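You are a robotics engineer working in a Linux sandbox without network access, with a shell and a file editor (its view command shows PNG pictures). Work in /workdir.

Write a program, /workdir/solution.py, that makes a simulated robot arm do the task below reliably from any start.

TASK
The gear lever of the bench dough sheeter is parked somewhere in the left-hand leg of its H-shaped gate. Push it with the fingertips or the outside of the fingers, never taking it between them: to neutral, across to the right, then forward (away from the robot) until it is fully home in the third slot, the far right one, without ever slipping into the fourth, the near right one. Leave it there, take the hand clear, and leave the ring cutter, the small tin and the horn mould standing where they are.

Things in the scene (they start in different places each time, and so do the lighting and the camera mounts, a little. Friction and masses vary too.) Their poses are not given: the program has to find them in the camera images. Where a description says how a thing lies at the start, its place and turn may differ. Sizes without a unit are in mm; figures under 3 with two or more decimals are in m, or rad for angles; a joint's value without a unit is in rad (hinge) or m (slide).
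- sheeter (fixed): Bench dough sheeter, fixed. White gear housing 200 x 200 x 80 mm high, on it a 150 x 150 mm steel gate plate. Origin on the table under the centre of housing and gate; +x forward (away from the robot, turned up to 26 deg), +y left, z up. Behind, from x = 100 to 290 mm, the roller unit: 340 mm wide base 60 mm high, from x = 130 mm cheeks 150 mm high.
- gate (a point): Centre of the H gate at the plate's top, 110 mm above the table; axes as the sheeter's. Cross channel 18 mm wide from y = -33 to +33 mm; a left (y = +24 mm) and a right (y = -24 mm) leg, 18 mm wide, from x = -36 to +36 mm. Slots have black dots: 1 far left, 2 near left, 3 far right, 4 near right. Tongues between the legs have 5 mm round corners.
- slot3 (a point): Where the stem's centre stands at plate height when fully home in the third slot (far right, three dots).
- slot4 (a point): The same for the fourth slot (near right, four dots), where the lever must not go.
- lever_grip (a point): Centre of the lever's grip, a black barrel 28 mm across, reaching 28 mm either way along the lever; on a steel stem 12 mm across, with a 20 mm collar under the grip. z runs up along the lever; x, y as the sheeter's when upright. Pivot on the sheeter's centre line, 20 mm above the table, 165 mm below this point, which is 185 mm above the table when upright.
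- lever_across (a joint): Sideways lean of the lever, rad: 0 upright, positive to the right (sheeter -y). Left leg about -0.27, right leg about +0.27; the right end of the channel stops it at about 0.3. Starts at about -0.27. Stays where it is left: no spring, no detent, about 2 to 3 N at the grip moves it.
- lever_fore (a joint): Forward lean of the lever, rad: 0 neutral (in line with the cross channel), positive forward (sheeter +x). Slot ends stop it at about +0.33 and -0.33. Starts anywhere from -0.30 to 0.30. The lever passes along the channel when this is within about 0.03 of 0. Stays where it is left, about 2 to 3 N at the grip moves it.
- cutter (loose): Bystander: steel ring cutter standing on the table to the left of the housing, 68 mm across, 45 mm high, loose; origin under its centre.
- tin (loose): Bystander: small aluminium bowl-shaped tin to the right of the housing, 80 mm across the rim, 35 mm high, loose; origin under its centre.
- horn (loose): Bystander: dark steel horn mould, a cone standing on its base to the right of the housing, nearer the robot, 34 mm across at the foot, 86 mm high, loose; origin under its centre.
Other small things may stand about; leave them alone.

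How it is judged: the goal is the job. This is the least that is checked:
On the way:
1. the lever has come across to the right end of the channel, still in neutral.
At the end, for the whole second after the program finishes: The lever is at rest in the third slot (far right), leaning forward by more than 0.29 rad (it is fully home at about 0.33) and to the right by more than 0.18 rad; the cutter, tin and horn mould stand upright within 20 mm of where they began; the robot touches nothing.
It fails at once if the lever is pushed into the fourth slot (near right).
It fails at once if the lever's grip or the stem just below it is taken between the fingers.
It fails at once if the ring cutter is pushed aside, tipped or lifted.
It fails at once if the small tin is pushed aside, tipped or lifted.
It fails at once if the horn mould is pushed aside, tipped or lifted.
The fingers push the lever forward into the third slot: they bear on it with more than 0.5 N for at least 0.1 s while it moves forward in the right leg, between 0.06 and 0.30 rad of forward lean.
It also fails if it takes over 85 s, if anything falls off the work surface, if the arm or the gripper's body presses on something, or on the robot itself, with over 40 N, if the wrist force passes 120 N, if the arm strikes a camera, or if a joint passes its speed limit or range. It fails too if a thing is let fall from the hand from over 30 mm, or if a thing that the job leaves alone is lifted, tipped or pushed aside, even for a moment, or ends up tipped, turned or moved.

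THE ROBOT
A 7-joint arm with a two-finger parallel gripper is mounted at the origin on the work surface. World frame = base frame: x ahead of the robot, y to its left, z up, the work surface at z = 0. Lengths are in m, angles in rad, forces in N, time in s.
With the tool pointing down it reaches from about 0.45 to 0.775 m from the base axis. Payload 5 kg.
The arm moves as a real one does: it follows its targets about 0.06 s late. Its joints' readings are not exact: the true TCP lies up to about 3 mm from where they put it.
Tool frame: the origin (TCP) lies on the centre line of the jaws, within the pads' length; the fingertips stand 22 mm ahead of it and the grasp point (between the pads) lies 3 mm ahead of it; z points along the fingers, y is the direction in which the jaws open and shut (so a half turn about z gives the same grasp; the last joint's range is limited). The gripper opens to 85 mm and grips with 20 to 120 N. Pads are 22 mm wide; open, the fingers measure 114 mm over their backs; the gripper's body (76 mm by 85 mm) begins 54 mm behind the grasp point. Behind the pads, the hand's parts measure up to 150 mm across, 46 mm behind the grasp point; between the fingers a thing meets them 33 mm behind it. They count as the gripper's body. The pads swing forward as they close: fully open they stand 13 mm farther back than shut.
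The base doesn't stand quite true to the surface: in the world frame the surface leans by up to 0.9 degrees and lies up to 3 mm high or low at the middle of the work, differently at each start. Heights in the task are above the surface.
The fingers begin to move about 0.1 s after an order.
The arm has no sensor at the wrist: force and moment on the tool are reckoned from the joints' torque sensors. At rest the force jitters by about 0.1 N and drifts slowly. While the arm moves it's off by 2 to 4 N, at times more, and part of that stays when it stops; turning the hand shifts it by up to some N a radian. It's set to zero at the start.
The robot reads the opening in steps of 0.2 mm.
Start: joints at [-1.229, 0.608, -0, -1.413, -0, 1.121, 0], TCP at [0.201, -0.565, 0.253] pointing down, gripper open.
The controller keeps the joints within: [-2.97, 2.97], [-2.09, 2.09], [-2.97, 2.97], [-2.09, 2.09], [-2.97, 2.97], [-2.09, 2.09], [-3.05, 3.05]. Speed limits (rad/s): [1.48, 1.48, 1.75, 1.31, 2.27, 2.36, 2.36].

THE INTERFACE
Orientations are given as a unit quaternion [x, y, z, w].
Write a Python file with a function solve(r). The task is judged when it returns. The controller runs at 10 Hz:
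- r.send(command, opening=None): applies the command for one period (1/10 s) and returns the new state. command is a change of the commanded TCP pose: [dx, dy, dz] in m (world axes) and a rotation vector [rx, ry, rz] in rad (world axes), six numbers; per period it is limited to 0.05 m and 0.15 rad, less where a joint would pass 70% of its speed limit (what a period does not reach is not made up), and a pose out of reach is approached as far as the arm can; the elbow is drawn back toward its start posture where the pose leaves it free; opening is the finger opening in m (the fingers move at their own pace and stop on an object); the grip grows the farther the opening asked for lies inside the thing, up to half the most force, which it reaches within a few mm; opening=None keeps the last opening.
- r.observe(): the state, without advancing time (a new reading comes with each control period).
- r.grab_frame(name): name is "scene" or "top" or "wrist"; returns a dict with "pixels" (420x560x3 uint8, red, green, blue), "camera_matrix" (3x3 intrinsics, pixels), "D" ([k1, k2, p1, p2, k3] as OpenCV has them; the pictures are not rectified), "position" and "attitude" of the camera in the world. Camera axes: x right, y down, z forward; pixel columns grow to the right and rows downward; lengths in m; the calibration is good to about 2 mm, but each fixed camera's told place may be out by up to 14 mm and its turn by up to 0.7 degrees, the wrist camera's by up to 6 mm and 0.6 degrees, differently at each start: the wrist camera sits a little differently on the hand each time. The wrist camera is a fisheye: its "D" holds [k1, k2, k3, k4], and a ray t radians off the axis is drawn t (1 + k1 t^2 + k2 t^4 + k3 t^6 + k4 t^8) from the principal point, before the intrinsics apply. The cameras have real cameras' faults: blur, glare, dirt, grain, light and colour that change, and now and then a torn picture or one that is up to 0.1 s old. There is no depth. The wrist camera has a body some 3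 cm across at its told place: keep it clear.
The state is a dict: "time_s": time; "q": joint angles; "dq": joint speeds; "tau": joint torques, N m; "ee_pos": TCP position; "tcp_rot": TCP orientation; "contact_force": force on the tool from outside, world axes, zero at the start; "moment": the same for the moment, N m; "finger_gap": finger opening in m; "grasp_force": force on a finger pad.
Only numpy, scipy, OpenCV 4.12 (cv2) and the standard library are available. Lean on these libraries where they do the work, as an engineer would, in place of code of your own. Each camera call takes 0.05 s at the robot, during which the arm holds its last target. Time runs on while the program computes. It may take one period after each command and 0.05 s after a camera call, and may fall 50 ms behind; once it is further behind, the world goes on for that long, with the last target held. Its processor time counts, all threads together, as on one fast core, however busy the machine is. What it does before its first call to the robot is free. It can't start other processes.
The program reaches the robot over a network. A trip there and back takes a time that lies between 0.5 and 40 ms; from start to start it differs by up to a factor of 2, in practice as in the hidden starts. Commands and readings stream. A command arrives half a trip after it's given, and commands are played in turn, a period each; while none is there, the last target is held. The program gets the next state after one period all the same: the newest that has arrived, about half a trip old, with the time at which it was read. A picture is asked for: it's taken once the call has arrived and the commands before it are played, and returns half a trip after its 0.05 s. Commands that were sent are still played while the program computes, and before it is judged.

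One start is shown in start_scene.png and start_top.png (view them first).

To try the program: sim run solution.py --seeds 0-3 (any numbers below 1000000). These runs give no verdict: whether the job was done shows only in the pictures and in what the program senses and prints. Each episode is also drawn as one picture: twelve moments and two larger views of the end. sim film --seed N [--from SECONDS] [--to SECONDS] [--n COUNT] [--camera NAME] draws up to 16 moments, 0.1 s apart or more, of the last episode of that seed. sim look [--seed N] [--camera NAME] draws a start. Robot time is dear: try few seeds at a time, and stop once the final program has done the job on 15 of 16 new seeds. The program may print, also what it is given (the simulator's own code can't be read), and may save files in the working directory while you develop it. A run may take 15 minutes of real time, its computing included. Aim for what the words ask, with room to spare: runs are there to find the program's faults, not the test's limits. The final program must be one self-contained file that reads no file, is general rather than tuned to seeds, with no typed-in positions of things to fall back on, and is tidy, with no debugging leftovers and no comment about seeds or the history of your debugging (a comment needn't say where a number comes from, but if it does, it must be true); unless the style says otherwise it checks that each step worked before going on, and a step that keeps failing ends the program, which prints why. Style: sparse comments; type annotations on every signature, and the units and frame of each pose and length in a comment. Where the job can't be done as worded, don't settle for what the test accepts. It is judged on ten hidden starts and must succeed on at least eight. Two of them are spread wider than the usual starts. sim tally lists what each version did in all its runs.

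View /workdir/start_scene.png

View /workdir/start_top.png

```bash
cd /workdir; ls -la; sim --help; sim run --help; sim look --help; sim film --help; nproc; python3 -c "import matplotlib; print(matplotlib.__version__)"
```

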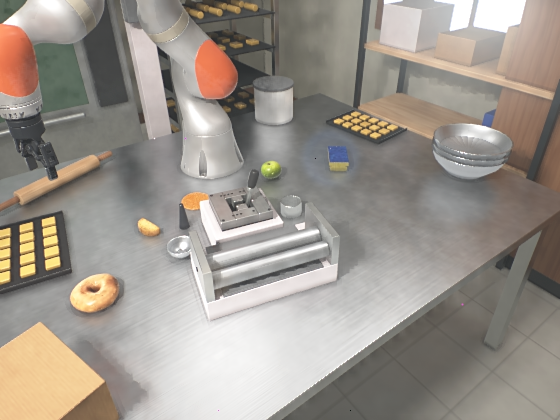

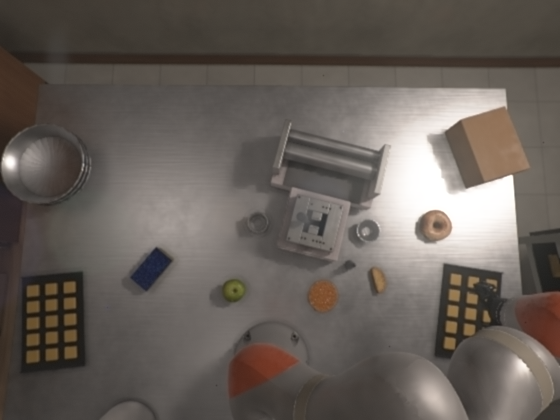

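```text
total 512
drwxr-xr-x  3 agent agent   4096 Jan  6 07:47 .
drwxr-xr-x 23 root  root    4096 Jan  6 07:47 ..
drwxr-xr-x  2 agent agent   4096 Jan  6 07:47 pics
-rw-r--r--  1 agent agent 282670 Jan  1  1970 start_scene.png
-rw-r--r--  1 agent agent 221624 Jan  1  1970 start_top.png
usage: sim [-h] {run,look,film,tally} ...

positional arguments:
  {run,look,film,tally}

options:
  -h, --help            show this help message and exit
usage: sim run [-h] [--seeds SEEDS] [--film] program

positional arguments:
  program

options:
  -h, --help     show this help message and exit
  --seeds SEEDS
  --film
usage: sim look [-h] [--seed SEED] [--camera CAMERA]

options:
  -h, --help       show this help message and exit
  --seed SEED
  --camera CAMERA
usage: sim film [-h] [--seed SEED] [--from START] [--to STOP] [--n N]
                [--camera CAMERA]

options:
  -h, --help       show this help message and exit
  --seed SEED
  --from START
  --to STOP
  --n N
  --camera CAMERA
4
Traceback (most recent call last):
  File "<string>", line 1, in <module>
    import matplotlib; print(matplotlib.__version__)
    ^^^^^^^^^^^^^^^^^
ModuleNotFoundError: No module named 'matplotlib'
```

```bash
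cd /workdir; for s in 1 2 3; do sim look --seed $s --camera top;  done; sim look --seed 1 --camera wrist; sim look --seed 1 --camera scene; ls pics; sim tally; python3 -c "import cv2,scipy,numpy,sys;print(cv2.__version__,scipy.__version__,numpy.__version__,sys.version)"
```

```bash
cd /workdir; cat > probe.py <<'E'
import numpy as np, pickle
def solve(r):
    s=r.observe(); print(s)
    out={'s':s}
    for n in ('scene','top','wrist'):
        f=r.grab_frame(n); out[n]=f
        print(n,{k:v for k,v in f.items() if k!='pixels'})
    pickle.dump(out,open('/workdir/probe.pkl','wb'))
E
sim run probe.py --seeds 0; ls
```

```text
picture: /workdir/pics/look_1.png
picture: /workdir/pics/look_2.png
picture: /workdir/pics/look_3.png
picture: /workdir/pics/look_4.png
picture: /workdir/pics/look_5.png
look_1.png
look_2.png
look_3.png
look_4.png
look_5.png
no runs yet
4.12.0 1.16.1 2.3.5 3.13.15 (main, Aug  5 2026, 12:25:43) [GCC 15.3.0]
```

```text
seed 0: ran (1.47 s)
  peaks (forces smoothed over 0.04 s; joint_speed as a share of its limit): {'wrist_N': 0.03, 'joint_speed': 0.0}
  printed:
    {'time_s': 0.0, 'q': array([-1.22900194e+00,  6.07799210e-01,  3.66817368e-06, -1.41319892e+00,
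           -7.65943365e-08,  1.12059629e+00,  3.50171777e-06]), 'dq': array([-0.00261785, -0.00125174, -0.00262722, -0.00032459,  0.00146161,
            0.00360994,  0.00048631]), 'tau': array([-1.56039970e-01, -5.79299272e+01, -5.45829750e-01,  2.39881390e+01,
           -6.55470609e-01, -4.22778571e-03,  2.43791118e-02]), 'ee_pos': array([ 0.20110526, -0.56528214,  0.25332196]), 'tcp_rot': array([ 8.17061134e-01, -5.76551041e-01, -1.36530063e-07, -1.33601988e-06]), 'contact_force': array([0., 0., 0.]), 'moment': array([-0.00305568, -0.00197653, -0.00459623]), 'grasp_force': 0.0, 'finger_gap': 0.08541}
    scene {'camera_matrix': array([[418.5125,   0.    , 283.    ],
           [  0.    , 418.5125, 186.05  ],
           [  0.    ,   0.    ,   1.    ]]), 'D': array([ 0.16, -0.22,  0.  ,  0.  ,  0.  ]), 'position': array([ 1.31670102, -0.6312395 ,  0.83647069]), 'attitude': array([ 0.78212949,  0.40776992, -0.21187072, -0.42084196])}
    top {'camera_matrix': array([[370.055,   0.   , 279.5  ],
           [  0.   , 370.055, 209.5  ],
           [  0.   ,   0.   ,   1.   ]]), 'D': array([-0.05,  0.06,  0.  ,  0.  ,  0.  ]), 'position': array([ 0.33713002, -0.0411275 ,  1.26263488]), 'attitude': array([-0.70089786,  0.71040065, -0.0428931 ,  0.04725774])}
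    wrist {'camera_matrix': array([[187.18875,   0.     , 292.77375],
           [  0.     , 187.5125 , 209.8325 ],
           [  0.     ,   0.     ,   1.     ]]), 'D': array([-0.0184 , -0.00655,  0.00138, -0.0001 ]), 'position': array([ 0.24233027, -0.62505708,  0.37440771]), 'attitude': array([-0.16807742,  0.97574856,  0.13817435, -0.02392877])}
1 run
pics
probe.pkl
probe.py
start_scene.png
start_top.png
```

```bash
cd /workdir; python3 -c "
import cv2,numpy as np
im=[cv2.imread(f'pics/look_{i}.png') for i in range(1,6)];print([i.shape for i in im])
im=[cv2.resize(i,(560,420)) for i in im]
cv2.imwrite('v.png',np.vstack([np.hstack(im[:3]),np.hstack([im[3],im[4],im[4]*0])]))"
```

View /workdir/v.png

```text
[(420, 560, 3), (420, 560, 3), (420, 560, 3), (420, 560, 3), (420, 560, 3)]
```

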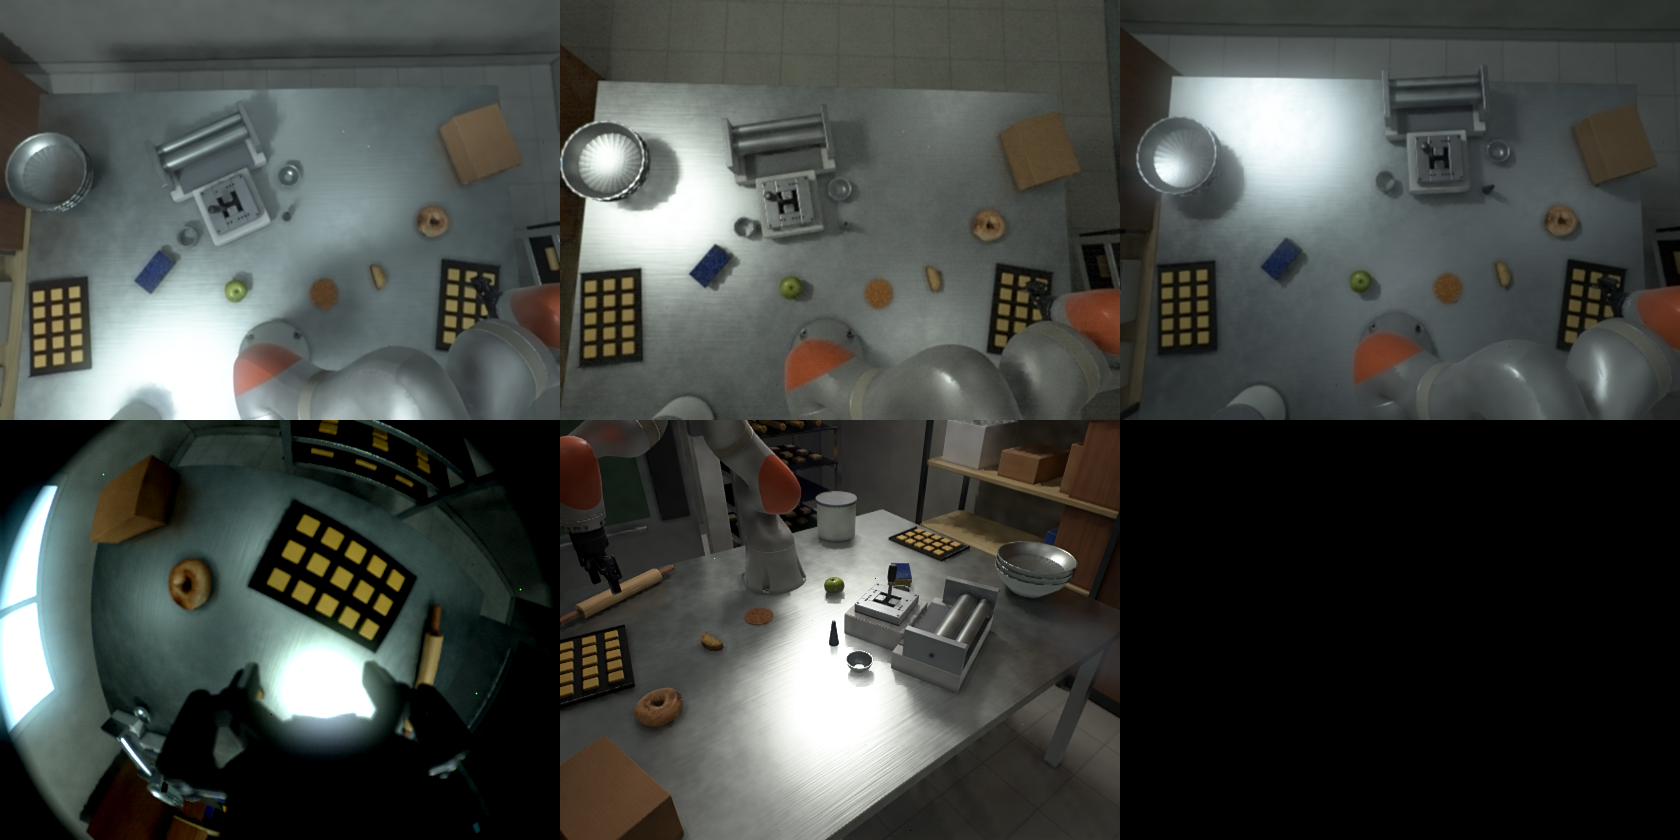

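```bash
cd /workdir; cat > t.py <<'E'
import cv2,numpy as np,pickle
from scipy.spatial.transform import Rotation as R
d=pickle.load(open('probe.pkl','rb'))
f=d['top']
xs=np.arange(0.95,0.25,-0.001); ys=np.arange(0.4,-0.4,-0.001)
X,Y=np.meshgrid(xs,ys,indexing='ij');P=np.stack([X,Y,X*0+.11],-1).reshape(-1,3)
Pc=R.from_quat(f['attitude']).inv().apply(P-f['position'])
uv=cv2.projectPoints(Pc,np.zeros(3),np.zeros(3),f['camera_matrix'],f['D'])[0].reshape(*X.shape,2).astype('f4')
a=cv2.remap(f['pixels'][...,::-1],uv,None,cv2.INTER_CUBIC)
c=[cv2.resize(cv2.imread(f'pics/look_{i}.png')[y-45:y+45,x-45:x+45],(350,350),interpolation=cv2.INTER_CUBIC) for i,x,y in((1,230,205),(2,230,205),(3,318,160))]
c.append(cv2.resize(cv2.imread('pics/look_5.png')[135:225,285:375],(350,350),interpolation=cv2.INTER_CUBIC))
cv2.imwrite('v.png',np.hstack([a,np.vstack([np.hstack(c[:2]),np.hstack(c[2:])])]))
s=d['s'];Rt=R.from_quat(s['tcp_rot']);w=d['wrist']
print(Rt.as_matrix(),Rt.inv().apply(w['position']-s['ee_pos']),(Rt.inv()*R.from_quat(w['attitude'])).as_matrix())
E
python3 t.py
```

View /workdir/v.png

```text
[[ 3.35177795e-01 -9.42154895e-01  1.31746049e-06]
 [-9.42154895e-01 -3.35177795e-01  2.34065293e-06]
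 [-1.76367412e-06 -2.02578673e-06 -1.00000000e+00]] [ 0.07013474 -0.01880536 -0.12108584] [[-5.96969197e-04 -9.60670834e-01 -2.77689022e-01]
 [ 9.99999790e-01 -6.43182722e-04  7.53281840e-05]
 [-2.50970371e-04 -2.77688919e-01  9.60671016e-01]]
```

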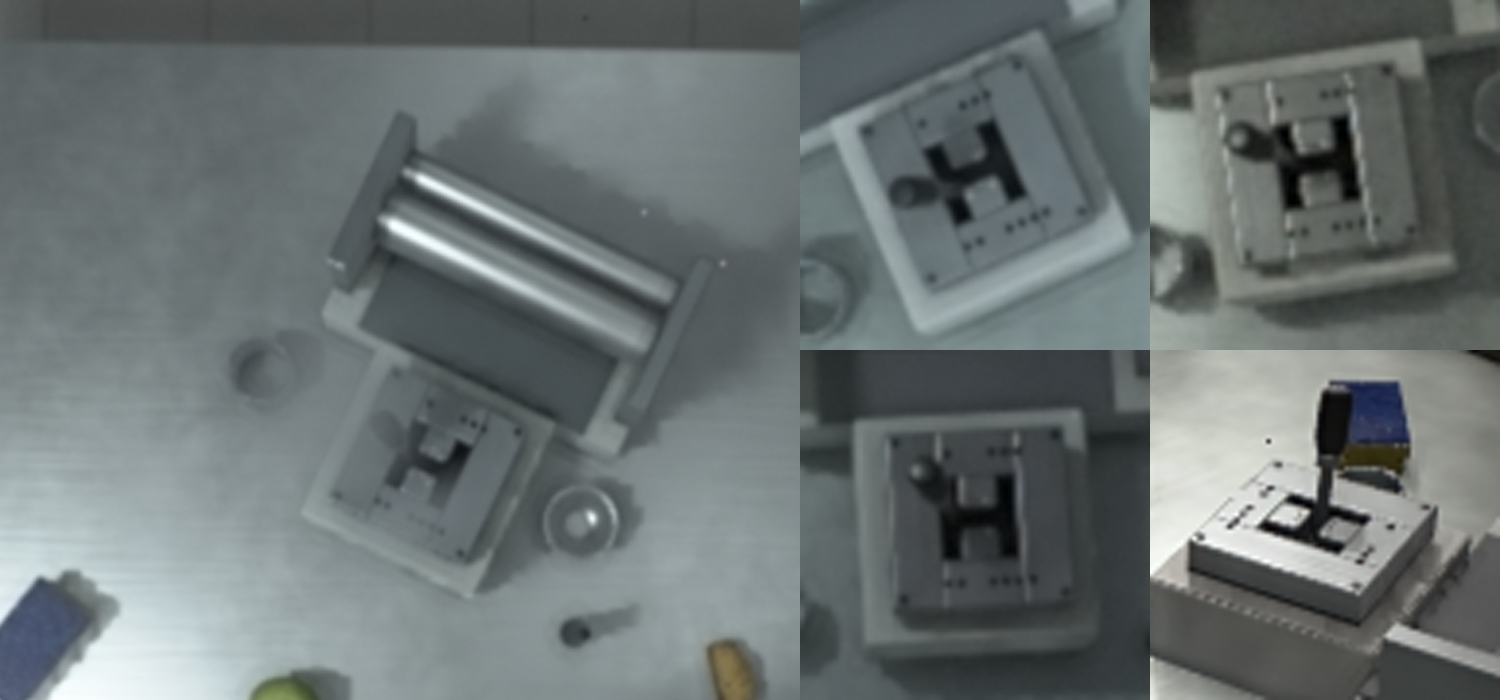

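```bash
cd /workdir; mkdir -p data; cat > probe.py <<'E'
import numpy as np, pickle, cv2, time
from scipy.spatial.transform import Rotation as R
def project(f,P):
    Pc=R.from_quat(f['attitude']).inv().apply(P.reshape(-1,3)-f['position'])
    if len(f['D'])==4: uv=cv2.fisheye.projectPoints(Pc[None],np.zeros(3),np.zeros(3),f['camera_matrix'],f['D'])[0]
    else: uv=cv2.projectPoints(Pc,np.zeros(3),np.zeros(3),f['camera_matrix'],f['D'])[0]
    return uv.reshape(*P.shape[:-1],2)
def coarse(f):
    st=.003
    X,Y=np.meshgrid(np.arange(.25,.9,st),np.arange(-.45,.45,st),indexing='ij')
    g=np.log(cv2.cvtColor(f['pixels'],cv2.COLOR_RGB2GRAY).astype('f4')+10)
    a=cv2.remap(g,project(f,np.stack([X,Y,X*0+.11],-1)).astype('f4'),None,cv2.INTER_LINEAR)
    bp=lambda a:cv2.GaussianBlur(a,(0,0),.8)-cv2.GaussianBlur(a,(0,0),4)
    a=bp(a);best=(-1,)
    u,v=np.meshgrid(*[np.arange(-20,21)*st]*2,indexing='ij')
    for yaw in np.radians(np.arange(-36,37,3)):
        x=u*np.cos(yaw)+v*np.sin(yaw);y=-u*np.sin(yaw)+v*np.cos(yaw)
        t=bp(-((abs(y)<.033)&((abs(x)<.009)|((abs(y)>.015)&(abs(x)<.036)))).astype('f4'))
        m=cv2.matchTemplate(a,t,cv2.TM_CCOEFF_NORMED);i,j=np.unravel_index(m.argmax(),m.shape)
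        if m[i,j]>best[0]:best=(m[i,j],X[i+20,j+20],Y[i+20,j+20],yaw)
    return best
def solve(r):
    out=[];s=r.observe();cur=[s['ee_pos'].copy(),R.from_quat(s['tcp_rot'])];log=[]
    def snap(n):
        f=r.grab_frame(n);f['name']=n;f['s']=r.observe();out.append(f);return f
    def go(p,yaw,v=.25):
        Rt=R.from_euler('z',yaw)*R.from_euler('x',np.pi);p=np.array(p)
        dp=p-cur[0];dr=(Rt*cur[1].inv()).as_rotvec()
        n=int(np.ceil(max(np.linalg.norm(dp)/v,np.linalg.norm(dr)/.8)*15))+1
        k=np.diff(.5-.5*np.cos(np.linspace(0,np.pi,n+1)))
        for a in k: log.append(r.send(np.r_[dp*a,dr*a],0.))
        for _ in range(4): s=r.send(np.zeros(6));log.append(s)
        cur[:]=p,Rt
        print(s['time_s'],(s['ee_pos']-p).round(4),(R.from_quat(s['tcp_rot'])*Rt.inv()).as_rotvec().round(4),s['contact_force'].round(1),s['q'].round(2))
    f=snap('top');snap('scene');t=time.process_time();sc,x,y,yaw=coarse(f);print(sc,x,y,yaw,time.process_time()-t)
    go([.42,-.35,.33],-.7)
    Rz=R.from_euler('z',yaw);c=np.array([x,y,0])
    go(c+Rz.apply([-.02,0,.30]),yaw);snap('wrist')
    go(c+Rz.apply([-.04,0,.265]),yaw);snap('wrist');snap('scene')
    go(c+Rz.apply([0,.04,.265]),yaw-np.pi/2);snap('wrist');snap('scene')
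    go(c+Rz.apply([0,-.04,.265]),yaw);snap('wrist')
    go(c+Rz.apply([0,-.04,.265]),yaw+np.pi/2);snap('wrist')
    pickle.dump((out,log),open(f'/workdir/data/p_{x:.3f}_{y:.3f}.pkl','wb'))
E
sim run probe.py --seeds 0-1; ls data pics
```

```text
seed 0: ran (18.21 s, 0.07 s of it while the program computed)
  peaks (forces smoothed over 0.04 s; joint_speed as a share of its limit): {'wrist_N': 2.12, 'joint_speed': 0.35}
  printed:
    0.79005176 0.4840000000000002 -0.026999999999999635 -0.4188790204786391 0.05340039899999999
    2.5833 [ 0.  0. -0.] [0. 0. 0.] [-5.1  0.2 -1.2] [-0.79  0.42  0.13 -1.5  -0.06  1.22  0.05]
    5.1833 [ 0.  0. -0.] [0. 0. 0.] [-5.8 -1.3 -1.2] [-0.21  0.28  0.2  -1.79 -0.06  1.09  0.43]
    6.05 [-0.  0. -0.] [-0.  0.  0.] [-4.5 -0.8 -0.2] [-0.16  0.28  0.16 -1.88 -0.05  0.98  0.44]
    9.6667 [0. 0. 0.] [ 0. -0.  0.] [ 3.1 -2.5  0.2] [ 0.09  0.39 -0.09 -1.73  0.04  1.03  1.98]
    13.2833 [-0.  0. -0.] [0. 0. 0.] [-4.6 -1.2 -0.1] [-0.22  0.33  0.11 -1.81 -0.04  1.    0.32]
    16.8417 [-0.  0. -0.] [-0.  0.  0.] [-6.4 -8.8 -0.9] [-0.29  0.33  0.18 -1.81 -0.07  1.   -1.23]
seed 1: ran (19.13 s, 0.07 s of it while the program computed)
  peaks (forces smoothed over 0.04 s; joint_speed as a share of its limit): {'wrist_N': 2.1, 'joint_speed': 0.35}
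  printed:
    0.84279186 0.4930000000000002 0.15000000000000052 0.4188790204786391 0.05706726600000003
    2.5917 [-0. -0.  0.] [-0. -0.  0.] [ 1.5  3.3 -0.7] [-0.79  0.42  0.13 -1.5  -0.06  1.22  0.05]
    6.0917 [-0. -0. -0.] [-0. -0.  0.] [0.6 6.1 0.7] [ 0.06  0.35  0.28 -1.7  -0.11  1.11 -0.04]
    6.9583 [-0. -0. -0.] [-0.  0. -0.] [1.8 7.6 1. ] [ 0.11  0.34  0.21 -1.8  -0.08  1.01 -0.06]
    10.5833 [0. 0. 0.] [-0. -0. -0.] [1.7 0.1 0.1] [ 0.44  0.41 -0.08 -1.69  0.04  1.04  1.49]
    14.2083 [-0.  0. -0.] [ 0.  0. -0.] [ 1.2  8.4 -1.4] [ 0.13  0.43  0.12 -1.66 -0.06  1.05 -0.15]
    17.775 [-0.  0. -0.] [0. 0. 0.] [-4.7  7.9 -0.3] [ 0.06  0.44  0.2  -1.66 -0.1   1.05 -1.69]
seed 0 drawn, picture: /workdir/pics/film_3_0.png
seed 1 drawn, picture: /workdir/pics/film_3_1.png
2 run
data:
p_0.484_-0.027.pkl
p_0.493_0.150.pkl

pics:
film_3_0.png
film_3_1.png
look_1.png
look_2.png
look_3.png
look_4.png
look_5.png
```

```bash
cd /workdir; cat > t.py <<'E'
import cv2,numpy as np,pickle,glob
rows=[]
for fn in sorted(glob.glob('data/p_*')):
    out,log=pickle.load(open(fn,'rb'))
    W=[f for f in out if f['name']=='wrist']
    rows.append(np.hstack([cv2.resize(f['pixels'][90:330,170:410,::-1],None,fx=2,fy=2,interpolation=cv2.INTER_CUBIC) for f in W[1:]]))
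cv2.imwrite('v.png',np.vstack(rows))
cv2.imwrite('v2.png',cv2.resize(W[1]['pixels'][...,::-1],None,fx=2.5,fy=2.5,interpolation=cv2.INTER_CUBIC))
E
python3 t.py
```

View /workdir/v.png

View /workdir/v2.png

View /workdir/pics/film_3_1.png

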